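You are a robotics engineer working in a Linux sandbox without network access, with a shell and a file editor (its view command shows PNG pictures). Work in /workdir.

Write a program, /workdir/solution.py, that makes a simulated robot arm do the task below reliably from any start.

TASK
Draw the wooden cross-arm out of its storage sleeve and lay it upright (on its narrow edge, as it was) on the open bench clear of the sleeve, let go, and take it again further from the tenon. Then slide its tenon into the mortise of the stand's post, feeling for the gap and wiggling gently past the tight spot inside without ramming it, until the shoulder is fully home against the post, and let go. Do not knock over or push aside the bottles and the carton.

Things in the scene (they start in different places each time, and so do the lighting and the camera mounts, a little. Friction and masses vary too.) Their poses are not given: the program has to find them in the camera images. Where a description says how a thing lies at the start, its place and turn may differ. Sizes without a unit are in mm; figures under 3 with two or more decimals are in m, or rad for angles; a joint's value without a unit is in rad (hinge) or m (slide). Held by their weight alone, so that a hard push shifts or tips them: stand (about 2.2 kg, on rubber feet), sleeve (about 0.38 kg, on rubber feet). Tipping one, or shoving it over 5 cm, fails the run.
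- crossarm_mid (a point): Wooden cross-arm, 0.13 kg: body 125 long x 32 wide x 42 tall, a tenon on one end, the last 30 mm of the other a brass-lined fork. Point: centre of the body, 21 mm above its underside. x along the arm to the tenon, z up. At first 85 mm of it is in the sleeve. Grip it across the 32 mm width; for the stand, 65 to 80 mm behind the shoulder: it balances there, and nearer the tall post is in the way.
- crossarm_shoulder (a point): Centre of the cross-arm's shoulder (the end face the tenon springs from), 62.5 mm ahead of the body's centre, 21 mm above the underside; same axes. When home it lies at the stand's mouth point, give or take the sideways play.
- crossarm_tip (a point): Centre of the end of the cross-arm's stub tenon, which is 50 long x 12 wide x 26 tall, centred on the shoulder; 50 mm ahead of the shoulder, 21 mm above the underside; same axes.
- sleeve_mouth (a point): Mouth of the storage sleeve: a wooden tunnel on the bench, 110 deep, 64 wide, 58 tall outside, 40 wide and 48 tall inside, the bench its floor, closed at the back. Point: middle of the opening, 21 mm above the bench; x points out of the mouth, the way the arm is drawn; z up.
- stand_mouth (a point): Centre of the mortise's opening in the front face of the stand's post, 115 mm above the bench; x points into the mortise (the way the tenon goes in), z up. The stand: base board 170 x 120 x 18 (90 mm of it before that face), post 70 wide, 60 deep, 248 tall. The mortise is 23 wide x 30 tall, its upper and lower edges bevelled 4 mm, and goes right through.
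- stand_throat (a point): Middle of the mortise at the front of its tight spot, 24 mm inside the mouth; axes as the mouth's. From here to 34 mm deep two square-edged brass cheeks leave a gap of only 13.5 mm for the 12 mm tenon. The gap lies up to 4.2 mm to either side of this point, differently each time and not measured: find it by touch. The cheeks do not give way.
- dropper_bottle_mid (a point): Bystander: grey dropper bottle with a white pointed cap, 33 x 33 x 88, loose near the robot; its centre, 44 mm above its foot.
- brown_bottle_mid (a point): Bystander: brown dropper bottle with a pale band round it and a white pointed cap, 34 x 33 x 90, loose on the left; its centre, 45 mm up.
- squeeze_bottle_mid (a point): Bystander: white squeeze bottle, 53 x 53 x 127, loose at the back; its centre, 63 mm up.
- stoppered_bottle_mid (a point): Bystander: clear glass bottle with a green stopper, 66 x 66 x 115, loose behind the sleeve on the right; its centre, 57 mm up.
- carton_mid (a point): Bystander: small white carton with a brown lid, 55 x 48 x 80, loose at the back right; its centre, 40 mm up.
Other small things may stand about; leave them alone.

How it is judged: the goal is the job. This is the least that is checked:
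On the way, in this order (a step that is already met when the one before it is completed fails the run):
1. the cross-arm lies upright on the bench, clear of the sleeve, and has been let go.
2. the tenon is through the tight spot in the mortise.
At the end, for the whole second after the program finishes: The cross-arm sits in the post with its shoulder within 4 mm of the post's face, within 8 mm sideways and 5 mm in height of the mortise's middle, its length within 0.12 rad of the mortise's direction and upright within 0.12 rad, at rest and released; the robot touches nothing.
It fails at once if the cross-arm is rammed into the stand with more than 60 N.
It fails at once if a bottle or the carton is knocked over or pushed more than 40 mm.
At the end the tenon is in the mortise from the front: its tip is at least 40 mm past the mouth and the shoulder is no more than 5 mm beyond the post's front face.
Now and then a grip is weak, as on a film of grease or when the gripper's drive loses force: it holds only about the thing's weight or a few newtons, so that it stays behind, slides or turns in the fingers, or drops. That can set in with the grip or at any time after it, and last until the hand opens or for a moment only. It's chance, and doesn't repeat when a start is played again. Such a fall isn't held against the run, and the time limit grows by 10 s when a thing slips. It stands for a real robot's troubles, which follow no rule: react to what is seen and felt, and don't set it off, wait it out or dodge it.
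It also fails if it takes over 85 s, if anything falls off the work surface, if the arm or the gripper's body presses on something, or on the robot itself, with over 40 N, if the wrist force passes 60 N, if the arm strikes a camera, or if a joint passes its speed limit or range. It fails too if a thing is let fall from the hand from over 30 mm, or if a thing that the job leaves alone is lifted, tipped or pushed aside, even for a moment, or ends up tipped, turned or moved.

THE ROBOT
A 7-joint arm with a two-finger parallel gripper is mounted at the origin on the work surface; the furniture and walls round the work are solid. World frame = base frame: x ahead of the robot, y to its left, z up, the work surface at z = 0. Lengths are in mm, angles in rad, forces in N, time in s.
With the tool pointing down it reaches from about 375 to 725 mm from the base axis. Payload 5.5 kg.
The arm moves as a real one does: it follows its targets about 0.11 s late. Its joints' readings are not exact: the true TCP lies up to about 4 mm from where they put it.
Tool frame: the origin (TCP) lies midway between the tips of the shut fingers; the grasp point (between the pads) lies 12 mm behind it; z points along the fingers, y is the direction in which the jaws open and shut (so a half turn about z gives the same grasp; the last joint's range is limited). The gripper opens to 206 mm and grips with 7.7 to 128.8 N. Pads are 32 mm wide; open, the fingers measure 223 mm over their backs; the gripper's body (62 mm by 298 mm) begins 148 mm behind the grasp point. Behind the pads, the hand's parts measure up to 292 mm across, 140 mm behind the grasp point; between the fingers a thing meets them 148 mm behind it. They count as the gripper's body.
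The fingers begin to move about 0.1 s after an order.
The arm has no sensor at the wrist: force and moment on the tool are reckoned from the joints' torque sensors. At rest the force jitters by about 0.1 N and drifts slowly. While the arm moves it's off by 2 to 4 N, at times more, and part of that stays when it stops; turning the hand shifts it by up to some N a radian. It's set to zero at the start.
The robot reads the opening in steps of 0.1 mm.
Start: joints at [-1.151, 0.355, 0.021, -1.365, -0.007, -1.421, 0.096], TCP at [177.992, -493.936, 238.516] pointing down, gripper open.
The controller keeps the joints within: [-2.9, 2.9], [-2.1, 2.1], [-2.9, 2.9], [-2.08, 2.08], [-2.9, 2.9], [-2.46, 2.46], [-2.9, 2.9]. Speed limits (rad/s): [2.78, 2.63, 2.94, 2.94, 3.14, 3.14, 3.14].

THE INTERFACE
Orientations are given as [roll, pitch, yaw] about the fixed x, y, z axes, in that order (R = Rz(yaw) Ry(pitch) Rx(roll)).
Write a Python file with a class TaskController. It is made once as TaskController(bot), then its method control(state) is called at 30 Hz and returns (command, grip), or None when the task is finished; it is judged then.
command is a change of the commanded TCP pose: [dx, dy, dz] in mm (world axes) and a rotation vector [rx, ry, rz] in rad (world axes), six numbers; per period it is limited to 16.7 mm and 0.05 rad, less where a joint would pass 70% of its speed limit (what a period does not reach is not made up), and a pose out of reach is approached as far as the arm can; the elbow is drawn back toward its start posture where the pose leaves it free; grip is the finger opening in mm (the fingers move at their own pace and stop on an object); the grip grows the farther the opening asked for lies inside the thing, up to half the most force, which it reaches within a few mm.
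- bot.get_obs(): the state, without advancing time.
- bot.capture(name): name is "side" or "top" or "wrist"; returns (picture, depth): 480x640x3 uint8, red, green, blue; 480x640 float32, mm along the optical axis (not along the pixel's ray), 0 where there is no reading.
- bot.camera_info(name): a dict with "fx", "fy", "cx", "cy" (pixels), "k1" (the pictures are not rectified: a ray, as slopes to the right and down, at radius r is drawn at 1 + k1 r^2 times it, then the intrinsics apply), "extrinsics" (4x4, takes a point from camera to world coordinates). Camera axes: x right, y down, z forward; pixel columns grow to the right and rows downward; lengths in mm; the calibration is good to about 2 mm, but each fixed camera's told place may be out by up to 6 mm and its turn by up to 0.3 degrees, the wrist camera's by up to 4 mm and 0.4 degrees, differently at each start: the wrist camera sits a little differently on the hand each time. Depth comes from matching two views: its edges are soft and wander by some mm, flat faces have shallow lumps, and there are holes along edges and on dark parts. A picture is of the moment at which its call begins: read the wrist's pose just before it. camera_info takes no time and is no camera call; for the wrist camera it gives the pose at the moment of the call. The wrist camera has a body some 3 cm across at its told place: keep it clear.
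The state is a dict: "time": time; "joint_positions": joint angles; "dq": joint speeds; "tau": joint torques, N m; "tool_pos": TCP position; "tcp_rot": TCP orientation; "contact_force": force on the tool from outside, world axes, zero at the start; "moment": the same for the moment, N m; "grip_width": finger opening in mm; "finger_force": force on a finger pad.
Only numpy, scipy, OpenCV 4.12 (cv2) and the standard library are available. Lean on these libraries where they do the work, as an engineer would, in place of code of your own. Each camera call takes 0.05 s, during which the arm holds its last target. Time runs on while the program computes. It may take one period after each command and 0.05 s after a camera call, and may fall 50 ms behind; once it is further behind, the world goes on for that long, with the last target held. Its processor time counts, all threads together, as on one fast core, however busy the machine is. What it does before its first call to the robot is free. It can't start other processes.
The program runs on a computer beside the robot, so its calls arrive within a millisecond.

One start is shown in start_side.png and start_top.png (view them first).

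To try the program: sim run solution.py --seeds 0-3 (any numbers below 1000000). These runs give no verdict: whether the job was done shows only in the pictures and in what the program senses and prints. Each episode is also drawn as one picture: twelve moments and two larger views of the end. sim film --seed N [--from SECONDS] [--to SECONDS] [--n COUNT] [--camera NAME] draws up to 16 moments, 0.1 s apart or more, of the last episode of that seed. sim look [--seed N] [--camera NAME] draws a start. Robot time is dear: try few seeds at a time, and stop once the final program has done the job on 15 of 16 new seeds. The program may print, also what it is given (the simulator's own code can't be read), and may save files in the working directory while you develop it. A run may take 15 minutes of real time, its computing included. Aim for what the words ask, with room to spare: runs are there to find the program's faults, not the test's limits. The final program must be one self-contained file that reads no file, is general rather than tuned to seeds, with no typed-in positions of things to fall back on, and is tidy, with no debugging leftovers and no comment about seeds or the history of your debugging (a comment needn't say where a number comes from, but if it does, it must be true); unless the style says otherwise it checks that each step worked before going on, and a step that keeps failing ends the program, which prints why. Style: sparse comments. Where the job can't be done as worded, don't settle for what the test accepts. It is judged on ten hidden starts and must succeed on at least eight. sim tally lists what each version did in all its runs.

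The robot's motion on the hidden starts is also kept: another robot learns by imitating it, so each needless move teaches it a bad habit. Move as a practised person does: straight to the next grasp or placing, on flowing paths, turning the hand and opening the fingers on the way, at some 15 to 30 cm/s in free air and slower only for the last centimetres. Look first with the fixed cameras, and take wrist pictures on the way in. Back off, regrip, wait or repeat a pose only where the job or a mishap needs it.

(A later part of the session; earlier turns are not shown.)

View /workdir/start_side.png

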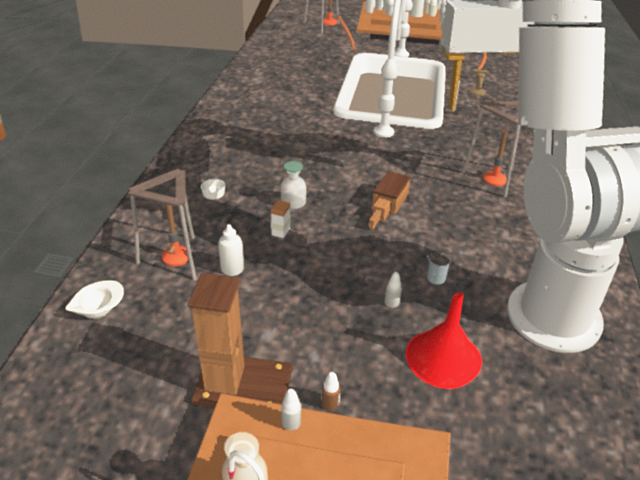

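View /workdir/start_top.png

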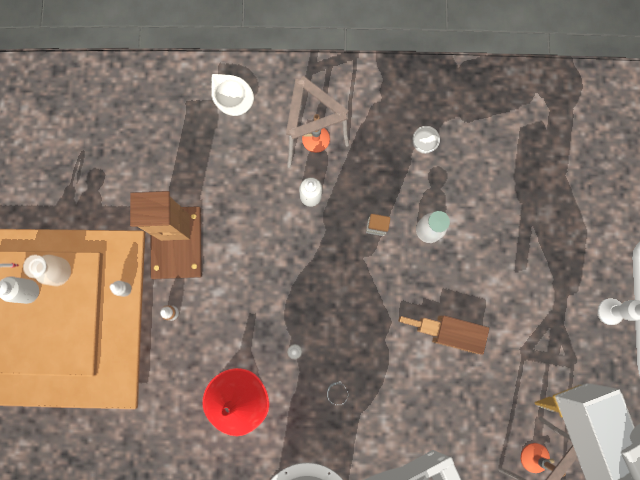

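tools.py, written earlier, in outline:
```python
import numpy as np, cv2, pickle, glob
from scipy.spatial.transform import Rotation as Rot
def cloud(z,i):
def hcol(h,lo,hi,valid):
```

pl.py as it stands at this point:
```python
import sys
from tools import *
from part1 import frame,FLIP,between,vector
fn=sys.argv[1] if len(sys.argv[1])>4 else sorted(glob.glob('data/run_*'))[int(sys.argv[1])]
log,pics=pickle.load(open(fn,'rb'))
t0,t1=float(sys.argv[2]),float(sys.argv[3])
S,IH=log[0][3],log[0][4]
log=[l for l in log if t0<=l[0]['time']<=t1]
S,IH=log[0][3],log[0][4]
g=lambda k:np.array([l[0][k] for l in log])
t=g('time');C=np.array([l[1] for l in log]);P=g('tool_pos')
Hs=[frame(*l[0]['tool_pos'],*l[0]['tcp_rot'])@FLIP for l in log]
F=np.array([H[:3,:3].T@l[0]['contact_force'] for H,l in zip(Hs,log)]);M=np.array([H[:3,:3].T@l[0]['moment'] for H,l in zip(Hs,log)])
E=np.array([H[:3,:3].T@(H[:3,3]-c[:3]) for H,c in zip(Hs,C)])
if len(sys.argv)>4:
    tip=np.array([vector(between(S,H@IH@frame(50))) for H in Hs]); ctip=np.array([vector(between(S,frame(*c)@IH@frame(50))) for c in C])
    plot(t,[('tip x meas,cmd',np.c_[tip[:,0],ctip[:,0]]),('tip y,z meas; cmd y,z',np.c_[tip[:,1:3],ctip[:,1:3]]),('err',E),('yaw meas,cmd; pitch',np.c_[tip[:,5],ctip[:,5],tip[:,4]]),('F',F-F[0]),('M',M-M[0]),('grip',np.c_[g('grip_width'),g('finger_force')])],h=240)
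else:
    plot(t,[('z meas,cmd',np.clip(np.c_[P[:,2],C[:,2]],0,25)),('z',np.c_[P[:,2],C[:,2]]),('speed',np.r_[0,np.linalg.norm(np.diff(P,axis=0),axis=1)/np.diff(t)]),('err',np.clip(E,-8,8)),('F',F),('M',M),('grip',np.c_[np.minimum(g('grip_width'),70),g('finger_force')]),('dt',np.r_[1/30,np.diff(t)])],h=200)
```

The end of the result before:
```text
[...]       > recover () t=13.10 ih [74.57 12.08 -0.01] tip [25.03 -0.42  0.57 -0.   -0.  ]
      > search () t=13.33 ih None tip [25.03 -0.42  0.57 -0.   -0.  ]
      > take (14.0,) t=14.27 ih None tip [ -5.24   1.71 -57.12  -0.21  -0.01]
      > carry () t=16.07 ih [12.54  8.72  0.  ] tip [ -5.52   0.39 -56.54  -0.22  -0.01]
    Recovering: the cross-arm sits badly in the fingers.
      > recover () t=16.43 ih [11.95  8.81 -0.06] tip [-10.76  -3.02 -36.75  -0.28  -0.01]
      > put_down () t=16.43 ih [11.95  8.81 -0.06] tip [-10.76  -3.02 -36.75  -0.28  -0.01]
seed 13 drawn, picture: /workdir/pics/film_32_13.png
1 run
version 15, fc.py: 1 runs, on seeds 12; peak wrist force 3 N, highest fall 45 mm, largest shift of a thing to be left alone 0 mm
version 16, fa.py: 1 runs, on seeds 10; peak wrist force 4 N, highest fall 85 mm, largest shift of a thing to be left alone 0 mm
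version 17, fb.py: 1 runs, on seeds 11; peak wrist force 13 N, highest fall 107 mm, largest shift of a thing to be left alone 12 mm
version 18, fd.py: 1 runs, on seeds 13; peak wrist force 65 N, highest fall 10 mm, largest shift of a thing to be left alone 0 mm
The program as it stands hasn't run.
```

```bash
cd /workdir; cat o2 | head -12; python3 - <<'E'
from tools import *
I=[]
for f in ['data/run_1799220123275.pkl','data/run_1799220125030.pkl','data/run_1799220122984.pkl']:
    log,pics=pickle.load(open(f,'rb')); p=pics[-1]; I.append(np.vstack([p[3][:360,:,::-1],hcol(cloud(p[4].astype(float),p[2])[...,2],-10,130,p[4]>0)[:360]]))
cv2.imwrite('m.png',np.hstack(I))
E
sim film --seed 13 --from 12.6 --to 17.9 --n 16 --camera side; sim film --seed 11 --from 3.8 --to 10.5 --n 16 --camera wrist; python3 pl.py data/run_1799220125030.pkl 3 11; cp m.png m3.png;  python3 - <<'E'
from tools import *
I=[]
for f in ['data/run_1799220123275.pkl','data/run_1799220125030.pkl','data/run_1799220122984.pkl']:
    log,pics=pickle.load(open(f,'rb')); p=pics[-1]; I.append(np.vstack([p[3][:360,:,::-1],hcol(cloud(p[4].astype(float),p[2])[...,2],-10,130,p[4]>0)[:360]]))
cv2.imwrite('m.png',np.hstack(I))
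E
```

View /workdir/m.png

View /workdir/pics/part_3_13.png

View /workdir/pics/part_4_11.png

```text
seed 11: ran (11.53 s, 0.55 s of it while the program computed)
  peaks (forces smoothed over 0.04 s; joint_speed as a share of its limit): {'wrist_N': 12.93, 'joint_speed': 0.4}
  printed:
      > take (14.0,) t=0.45 ih None tip [  -5.58 -513.29  -94.      0.      1.27]
            peak 4.7
      > draw () t=3.90 ih [14.88  9.69  0.  ] tip [  -4.7  -505.96  -94.01    0.      1.27]
            peak 15.7
      > take (72.0,) t=5.53 ih None tip [  -1.16 -380.65  -95.98    0.      1.48]
            peak 13.0
      > carry () t=6.55 ih [74.16  9.93  0.  ] tip [  -1.64 -380.6   -93.9    -0.      1.47]
    Recovering: the cross-arm is not seen in the fingers.
      > recover () t=9.15 ih [74.38  8.04 -0.  ] tip [-51.29 -52.36  65.9   -0.01   0.26]
picture: /workdir/pics/part_3_13.png
picture: /workdir/pics/part_4_11.png
```

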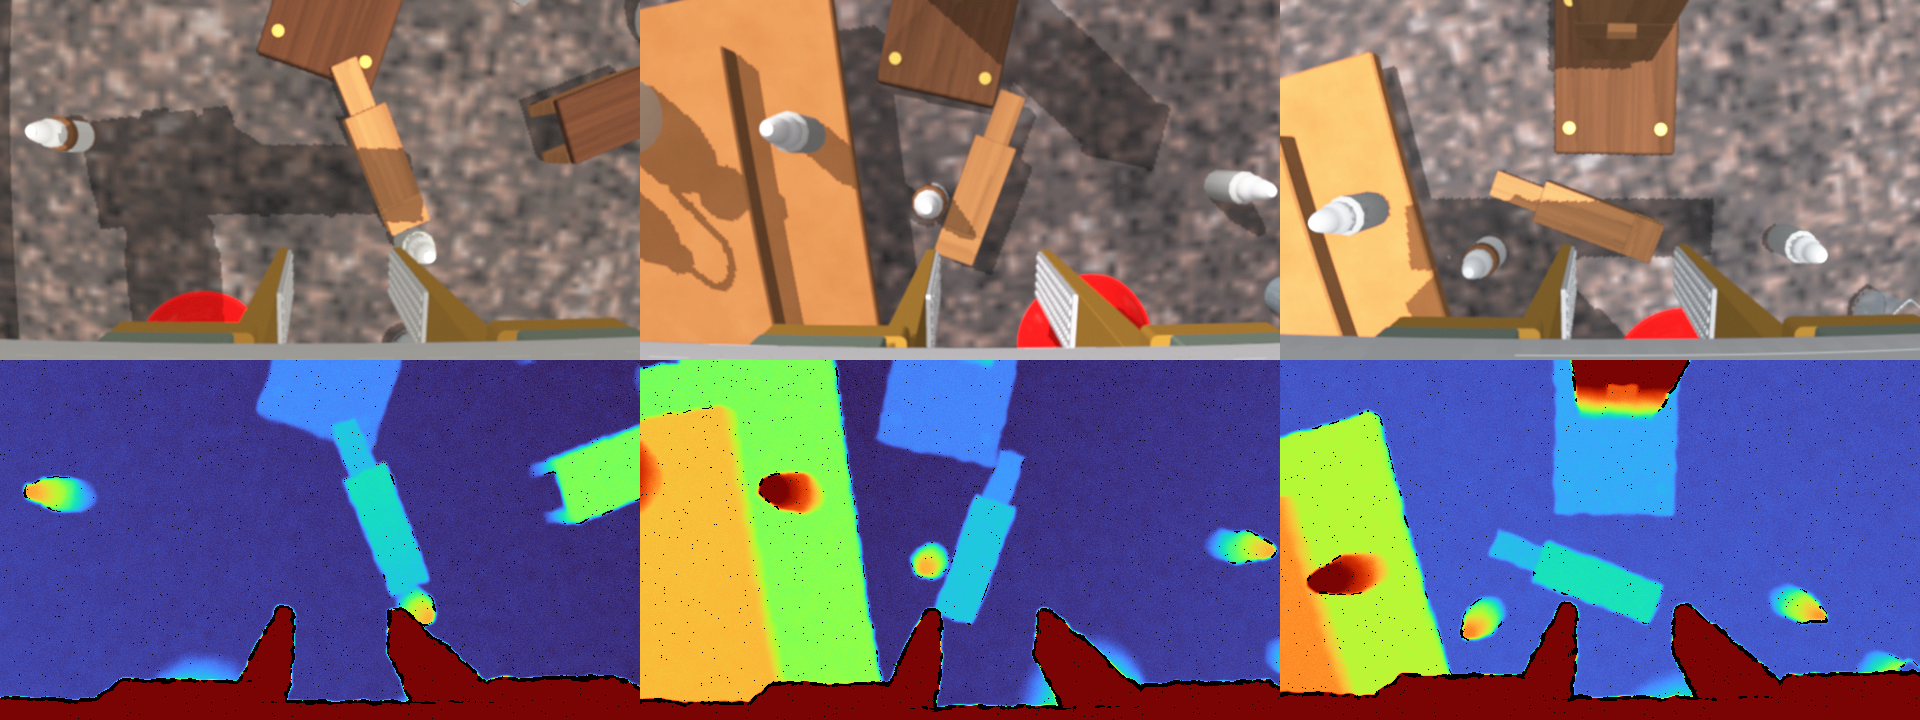

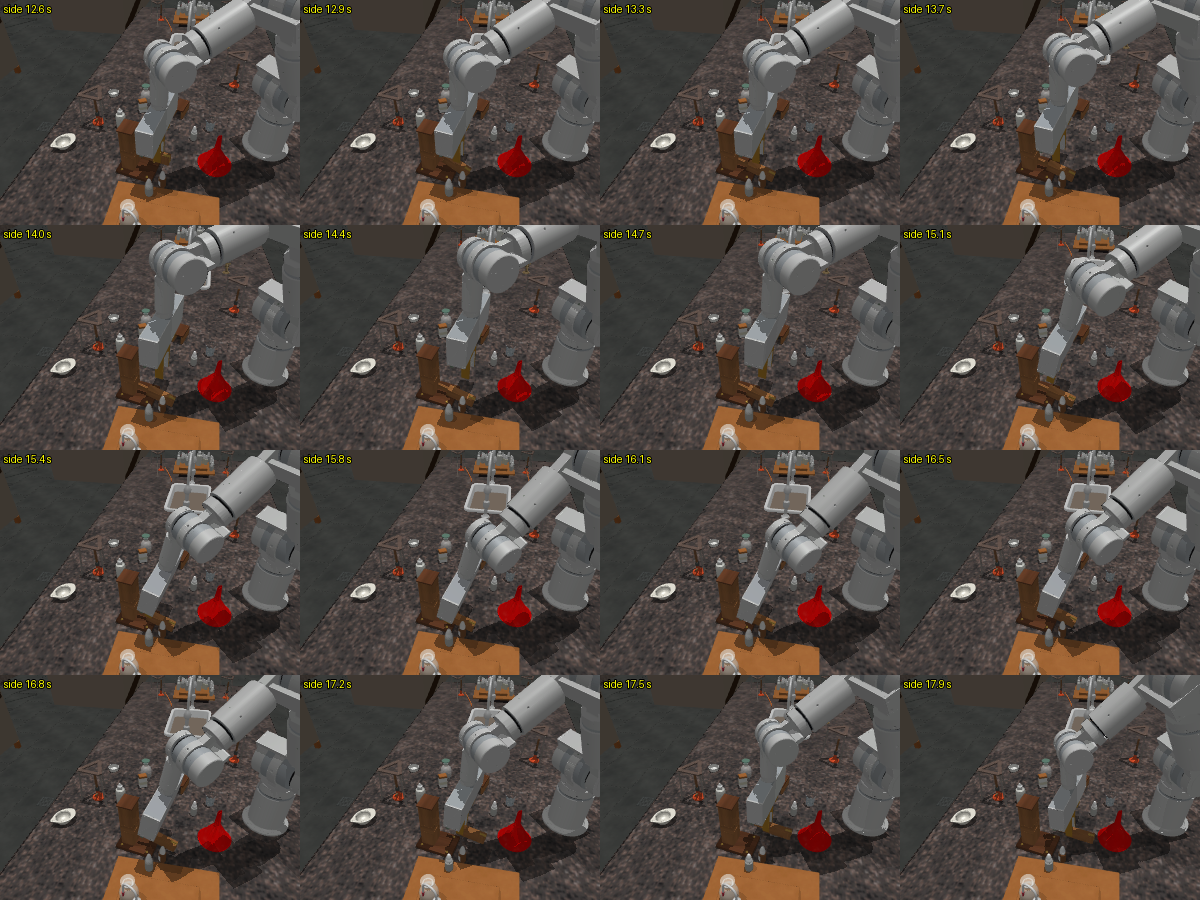

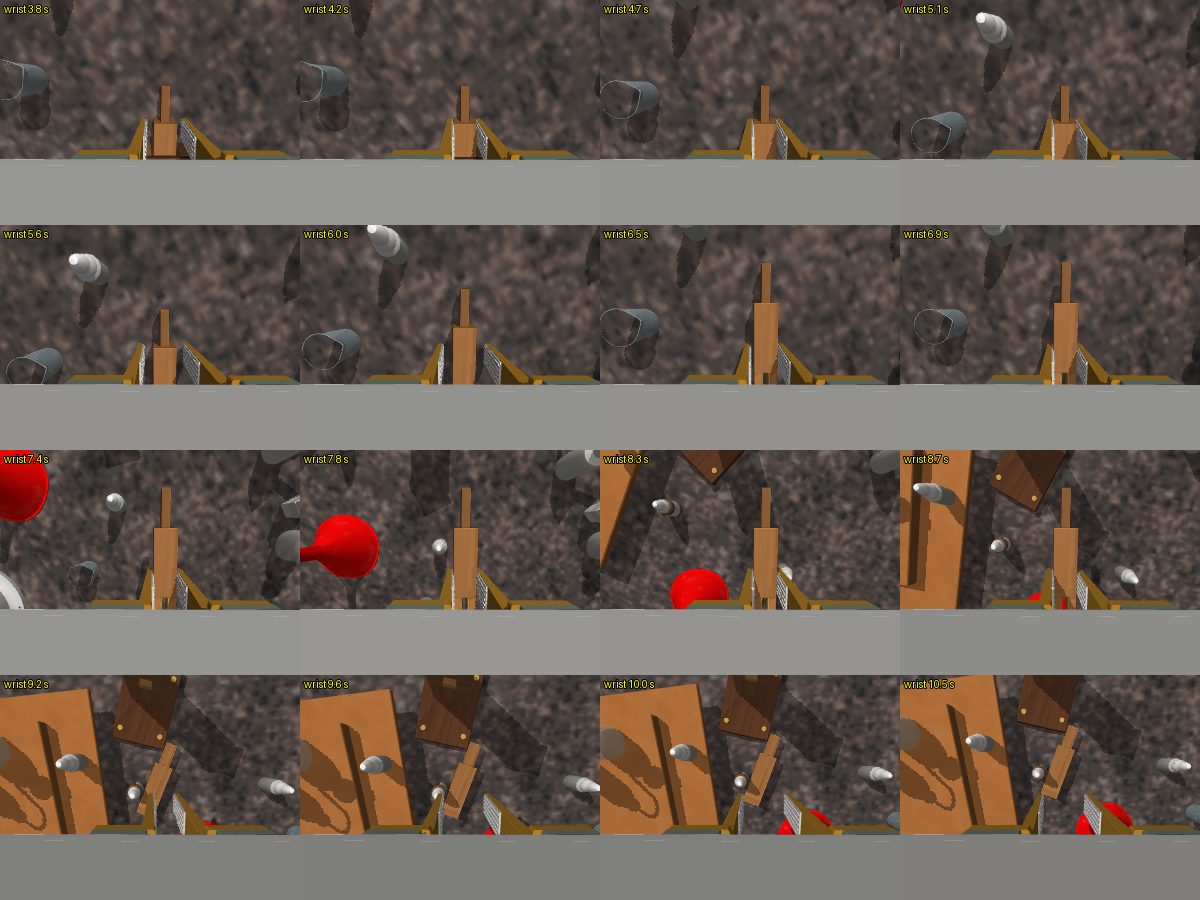

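```bash
cd /workdir; cat > kin.py <<'E'
from tools import *
from scipy.optimize import least_squares
Q=[];P=[];R=[]
for f in sorted(glob.glob('data/run_*'))[-14:]:
    try: log,_=pickle.load(open(f,'rb'))
    except Exception: continue
    for l in log[::6]: Q.append(l[0]['joint_positions']);P.append(l[0]['tool_pos']);R.append(l[0]['tcp_rot'])
Q=np.array(Q);P=np.array(P);Z=Rot.from_euler('xyz',R).apply([0,0,1])
print(Q.min(0),Q.max(0))
def res(p):
    h,a,b,L,o=p; W=P-L*Z-[0,0,h]
    return np.linalg.norm(W,axis=1)-np.sqrt(a*a+b*b+2*a*b*np.cos(Q[:,3]+o))
def res2(p):
    h,a,b,L=p
    rz=lambda q:Rot.from_rotvec(np.outer(q,[0,0,1])); ry=lambda q:Rot.from_rotvec(np.outer(q,[0,1,0]))
    A=rz(Q[:,0])*ry(Q[:,1]); B=A*rz(Q[:,2])*ry(-Q[:,3])
    return (np.array([0,0,h])+A.apply([0,0,a])+B.apply([0,0,b])+L*Z-P).ravel()
r=least_squares(res2,[340,400,400,400]); print(r.x,np.std(r.fun))
h,a,b,L=r.x; d=np.sqrt(a*a+b*b+2*a*b*np.cos(2.08)); print('dmin',d,'dmax',a+b)
for z in (11,105,200): print(z,np.sqrt(d*d-(z+L-h)**2),np.sqrt((a+b)**2-(z+L-h)**2))
E
python3 kin.py
```

```text
[-1.15050627  0.11045106 -0.27313922 -2.04907075 -0.22522508 -1.51021801
 -2.11179075] [ 0.81226907  0.74484276  0.47161756 -1.24264269  0.10914741 -0.37397999
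  1.06173009]
[209.84708556 483.81899242 357.62697795 373.80763467] 25.085267377502074
dmin 439.6396368665289 dmax 841.4459703717083
11 403.32594332583096 823.0553610239859
105 347.76893669103345 797.3026677980355
200 246.60845280836395 758.6593700384827
```

```bash
cd /workdir; cat >> kin.py <<'E'
rz=lambda q:Rot.from_rotvec(np.outer(q,[0,0,1])); ry=lambda q:Rot.from_rotvec(np.outer(q,[0,1,0]))
import itertools
for s3,s4 in itertools.product((1,-1),(1,-1)):
    A0=rz(Q[:,0]);A=A0*ry(Q[:,1]);A3=A*rz(s3*Q[:,2]);B=A3*ry(s4*Q[:,3]); T=Rot.from_euler('xyz',R)
    M=np.concatenate([A0.as_matrix(),A3.as_matrix()[:,:,[0,2]],B.as_matrix()[:,:,[0,2]],T.as_matrix()],2).reshape(-1,10)
    c=np.linalg.lstsq(M,P.ravel(),rcond=None)[0]; print(s3,s4,c.round(1),np.std(M@c-P.ravel()))
r=np.hypot(P[:,0],P[:,1]); m=(Z[:,2]<-.9995)
for z0,z1 in ((0,20),(95,115),(120,170)):
    k=m&(P[:,2]>z0)&(P[:,2]<z1); c=np.polyfit(Q[k,3],r[k],2); print(z0,r[k].min(),Q[k,3].min(),np.polyval(c,-2.08))
E
python3 kin.py | tail -7
```

```text
1 1 [  6.6 -36.6 287.1 734.  317.9 127.1 363.3 -11.   14.3 406.5] 9.788655277570708
1 -1 [  8.9 -35.5 338.2  -8.6 497.1  60.1 388.5 -12.   15.9 451.5] 7.533545812909993
-1 1 [268.3 -17.4 156.3 324.  411.2  79.5 298.7  31.1  32.7 460.4] 35.33857900874938
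-1 -1 [ 267.9  -16.2  192.4 -282.9  510.7   26.5  318.6   30.4   34.7  489.6] 34.6705054121025
0 403.1949198215554 -2.04907074782234 396.67353045113236
95 378.57611809658187 -1.949993935155954 328.8798078185296
120 367.88231603409423 -1.9462568329592473 305.3931161246154
```

View /workdir/m3.png

```bash
cd /workdir; python3 - <<'E'
from tools import *
np.set_printoptions(precision=2,suppress=True,linewidth=200)
log,pics=pickle.load(open('data/run_1799220125030.pkl','rb'))
for l in log:
    if 3.8<l[0]['time']<6.6 and int(l[0]['time']*30)%3==0: print(round(l[0]['time'],2),l[0]['tool_pos'],l[1][:3],np.hypot(*l[0]['tool_pos'][:2]).round(),l[0]['joint_positions'],l[0]['contact_force'])
E
```

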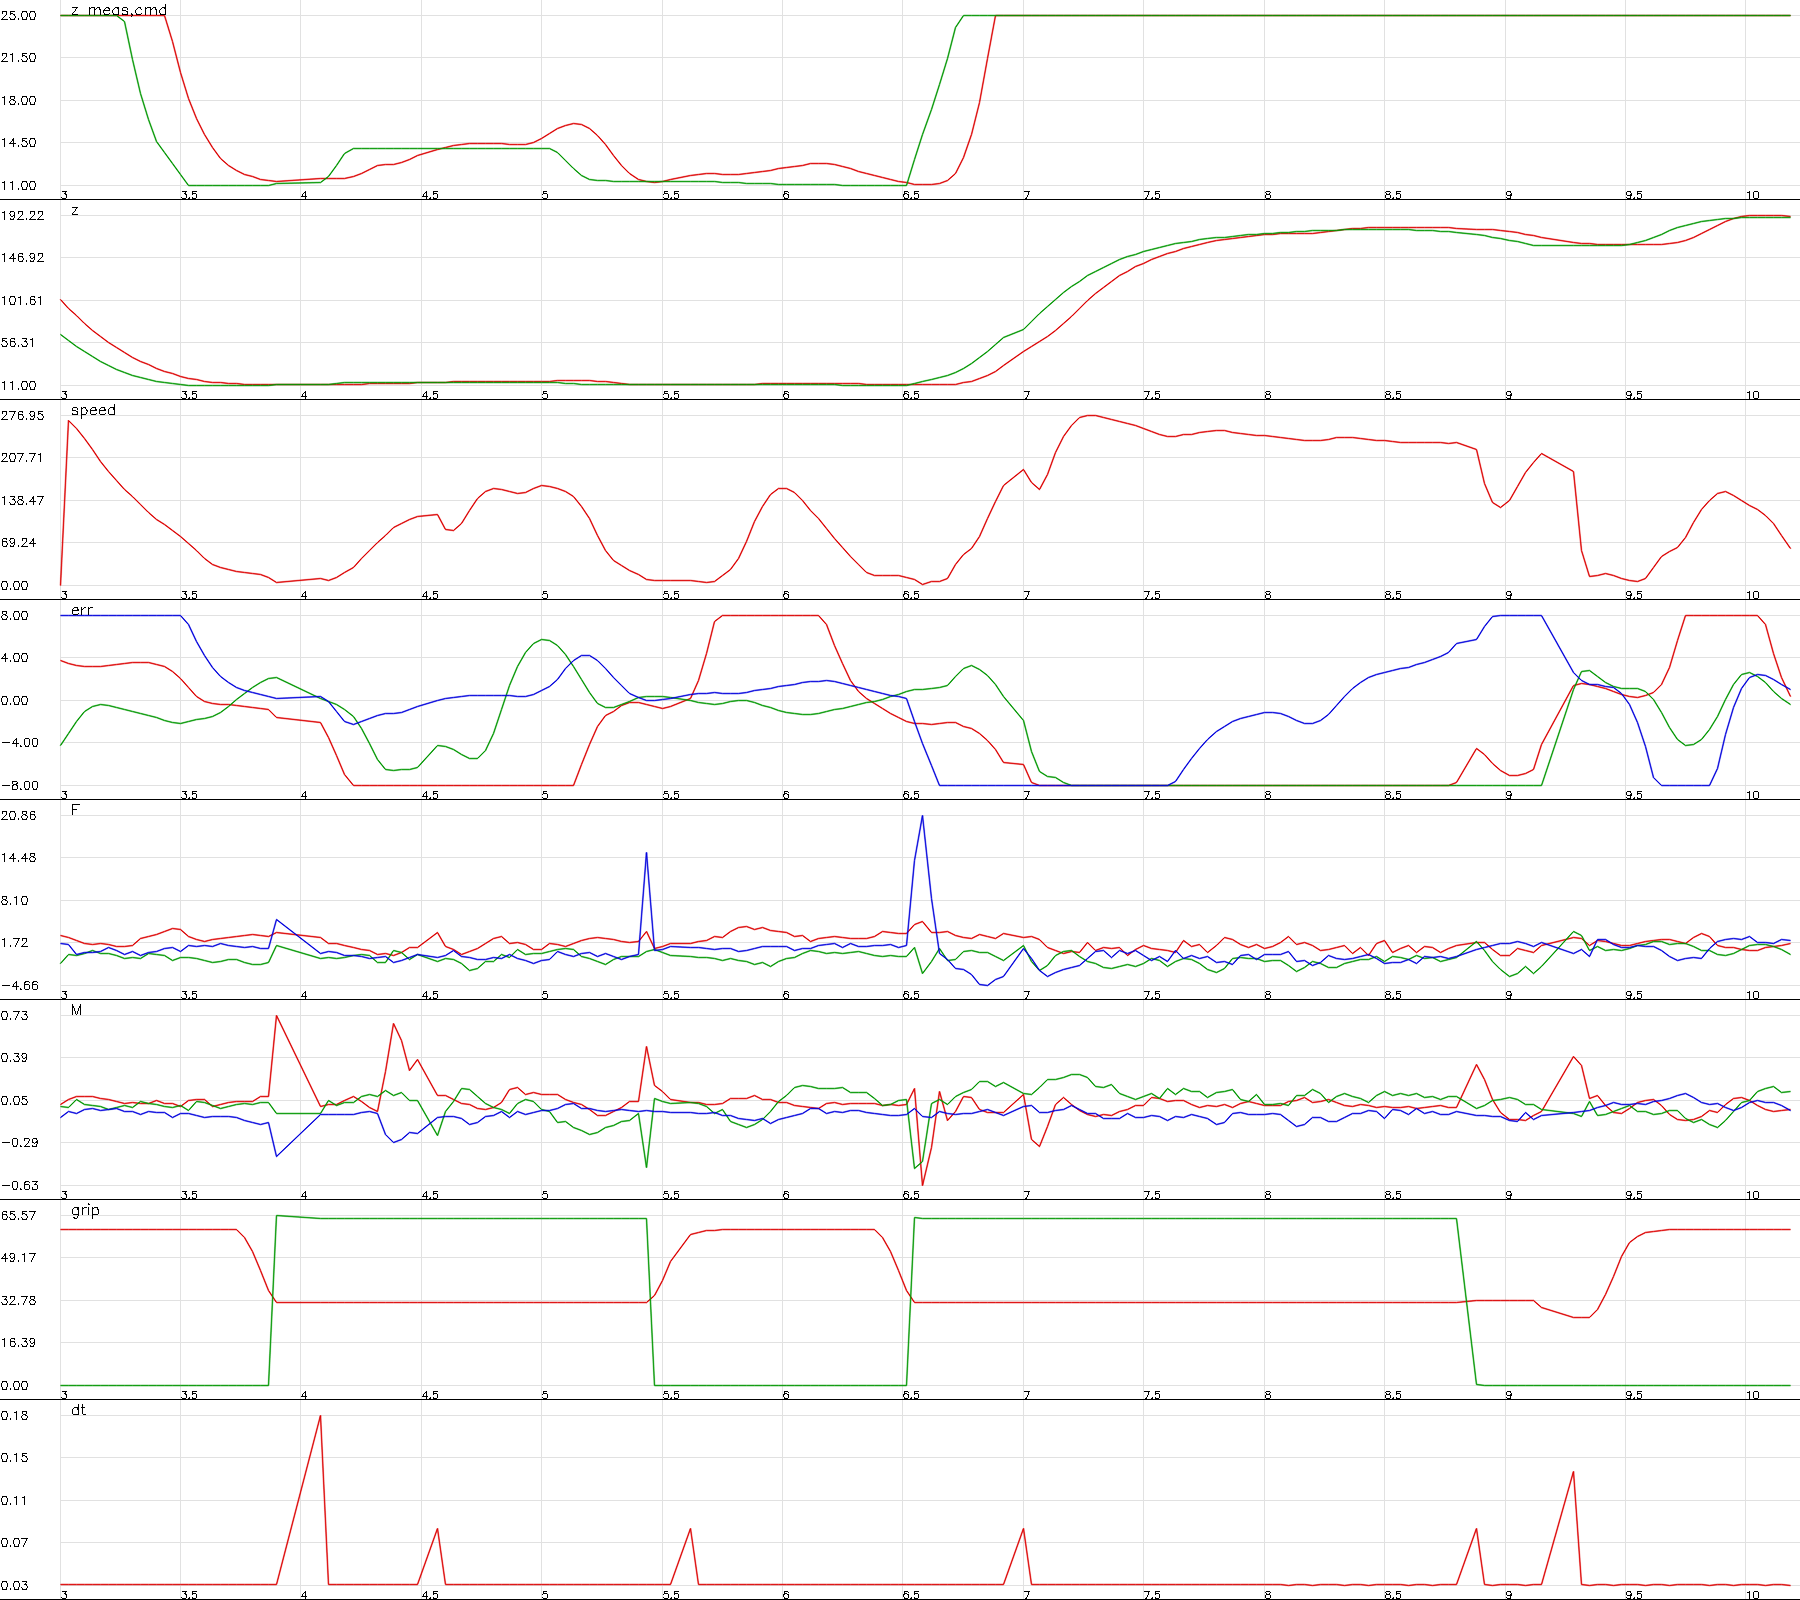

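```text
3.83 [ 372.98 -240.9    11.49] [ 374.79 -241.34   11.  ] 444.0 [-0.55  0.41  0.1  -1.99 -0.06 -0.75 -1.3 ] [2.96 1.18 0.86]
3.9 [ 372.57 -240.68   11.31] [ 375.27 -240.72   11.11] 444.0 [-0.54  0.41  0.1  -1.99 -0.06 -0.75 -1.3 ] [0.99 3.31 5.13]
4.12 [ 374.48 -241.61   11.52] [ 376.61 -238.85   11.71] 446.0 [-0.54  0.42  0.09 -1.98 -0.05 -0.75 -1.31] [1.33 0.84 0.43]
4.22 [ 375.91 -240.2    11.67] [ 380.08 -232.55   13.97] 446.0 [-0.53  0.42  0.09 -1.98 -0.05 -0.75 -1.31] [ 0.76  0.66 -0.2 ]
4.32 [ 380.14 -236.58   12.57] [ 383.55 -223.29   14.  ] 448.0 [-0.52  0.42  0.08 -1.98 -0.05 -0.75 -1.31] [ 0.96 -0.93 -0.53]
4.42 [ 384.33 -228.43   12.85] [ 388.   -212.48   14.  ] 447.0 [-0.49  0.42  0.08 -1.98 -0.05 -0.75 -1.32] [-0.06  0.32 -1.01]
4.6 [ 391.51 -210.02   14.12] [ 396.6  -194.38   14.  ] 444.0 [-0.45  0.41  0.08 -1.98 -0.05 -0.75 -1.33] [ 1.2   0.5  -0.28]
4.63 [ 392.46 -207.24   14.24] [ 398.24 -189.75   14.  ] 444.0 [-0.44  0.41  0.08 -1.98 -0.05 -0.75 -1.33] [1.03 0.05 0.53]
4.7 [ 395.12 -200.34   14.41] [ 400.99 -180.58   14.  ] 443.0 [-0.43  0.41  0.08 -1.99 -0.05 -0.75 -1.33] [ 2.32 -0.93 -0.56]
4.73 [ 396.72 -195.94   14.43] [ 402.4  -176.09   14.  ] 442.0 [-0.42  0.41  0.08 -1.99 -0.05 -0.75 -1.33] [ 2.31 -0.54 -0.9 ]
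4.8 [ 399.66 -186.08   14.42] [ 406.75 -167.46   14.  ] 441.0 [-0.4   0.4   0.08 -1.99 -0.05 -0.75 -1.34] [ 2.11  1.48 -0.55]
4.83 [ 400.91 -181.04   14.38] [ 409.95 -162.94   14.  ] 440.0 [-0.39  0.4   0.08 -1.99 -0.05 -0.75 -1.34] [ 1.31  2.28 -0.65]
4.9 [ 403.85 -171.47   14.33] [ 416.29 -154.64   14.  ] 439.0 [-0.36  0.4   0.09 -2.   -0.05 -0.75 -1.33] [ 0.28  1.84 -0.72]
4.93 [ 405.84 -166.84   14.35] [ 419.14 -151.02   14.  ] 439.0 [-0.35  0.4   0.09 -2.   -0.05 -0.75 -1.33] [ 0.78  1.16 -1.  ]
5.0 [ 411.09 -157.63   14.84] [ 424.11 -144.74   14.  ] 440.0 [-0.33  0.4   0.09 -1.99 -0.05 -0.75 -1.31] [ 0.16  0.61 -0.96]
5.03 [ 414.18 -153.28   15.24] [ 426.22 -142.09   14.  ] 442.0 [-0.32  0.4   0.09 -1.99 -0.05 -0.75 -1.3 ] [ 0.34  1.58 -0.85]
5.1 [ 420.93 -145.46   15.91] [ 429.66 -137.77   13.02] 445.0 [-0.3   0.41  0.09 -1.98 -0.05 -0.75 -1.28] [-0.18  1.4  -0.13]
5.13 [ 424.36 -142.1    16.05] [ 430.98 -136.13   12.33] 448.0 [-0.29  0.41  0.09 -1.98 -0.05 -0.76 -1.28] [ 0.1   1.72 -0.32]
5.2 [ 430.38 -137.08   15.67] [ 432.96 -133.64   11.47] 452.0 [-0.27  0.42  0.08 -1.97 -0.05 -0.76 -1.27] [1.65 1.72 0.27]
5.23 [ 432.47 -135.5    15.09] [ 433.35 -133.15   11.41] 453.0 [-0.27  0.42  0.08 -1.96 -0.05 -0.76 -1.26] [ 2.16  1.74 -0.43]
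5.3 [ 434.23 -133.46   13.44] [ 434.1  -132.21   11.3 ] 454.0 [-0.26  0.43  0.08 -1.96 -0.05 -0.76 -1.25] [ 1.79  1.6  -0.37]
5.33 [ 434.27 -132.84   12.62] [ 434.1  -132.21   11.3 ] 454.0 [-0.25  0.43  0.07 -1.96 -0.04 -0.76 -1.25] [ 1.2   1.41 -0.81]
5.4 [ 433.8  -132.33   11.49] [ 434.1  -132.21   11.3 ] 454.0 [-0.25  0.43  0.07 -1.95 -0.04 -0.76 -1.25] [ 1.17  1.44 -0.02]
5.43 [ 433.65 -132.4    11.27] [ 434.1  -132.21   11.3 ] 453.0 [-0.25  0.43  0.07 -1.95 -0.04 -0.76 -1.25] [ 1.19  3.17 15.28]
5.5 [ 433.45 -132.81   11.31] [ 434.1  -132.21   11.3 ] 453.0 [-0.24  0.43  0.06 -1.95 -0.04 -0.76 -1.25] [0.31 1.1  0.7 ]
5.53 [ 433.42 -133.02   11.45] [ 433.91 -132.58   11.3 ] 453.0 [-0.24  0.44  0.06 -1.95 -0.04 -0.76 -1.25] [0.9  1.26 1.05]
5.62 [ 433.57 -133.44   11.78] [ 433.45 -133.5    11.29] 454.0 [-0.24  0.44  0.05 -1.95 -0.03 -0.76 -1.26] [1.08 1.26 0.98]
5.72 [ 433.76 -133.82   11.93] [ 430.01 -140.25   11.25] 454.0 [-0.24  0.44  0.05 -1.95 -0.03 -0.76 -1.26] [1.75 2.01 0.74]
5.82 [ 432.11 -136.06   11.87] [ 423.81 -152.41   11.18] 453.0 [-0.24  0.44  0.05 -1.95 -0.03 -0.76 -1.28] [2.69 3.02 0.42]
5.92 [ 427.87 -145.21   12.12] [ 417.33 -165.12   11.11] 452.0 [-0.25  0.44  0.04 -1.95 -0.02 -0.76 -1.31] [2.89 3.03 1.14]
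6.02 [ 421.58 -159.22   12.45] [ 412.45 -174.71   11.05] 451.0 [-0.28  0.44  0.03 -1.95 -0.02 -0.76 -1.35] [2.08 2.63 1.07]
6.12 [ 415.61 -171.51   12.74] [ 409.29 -180.91   11.02] 450.0 [-0.3   0.44  0.02 -1.95 -0.01 -0.76 -1.38] [0.41 1.96 0.77]
6.22 [ 411.   -179.49   12.71] [ 407.9  -183.63   11.  ] 448.0 [-0.32  0.44  0.01 -1.95 -0.01 -0.76 -1.4 ] [0.98 2.45 1.5 ]
6.32 [ 408.53 -183.45   12.15] [ 407.76 -183.91   11.  ] 448.0 [-0.32  0.44  0.01 -1.95 -0.   -0.76 -1.41] [0.66 2.21 1.1 ]
6.42 [ 407.32 -184.58   11.62] [ 407.76 -183.91   11.  ] 447.0 [-0.32  0.44  0.   -1.95  0.   -0.75 -1.42] [1.93 2.82 1.32]
6.52 [ 406.15 -185.33   11.17] [ 407.76 -183.91   11.  ] 446.0 [-0.32  0.44 -0.   -1.95  0.   -0.75 -1.42] [1.76 2.6  1.31]
```

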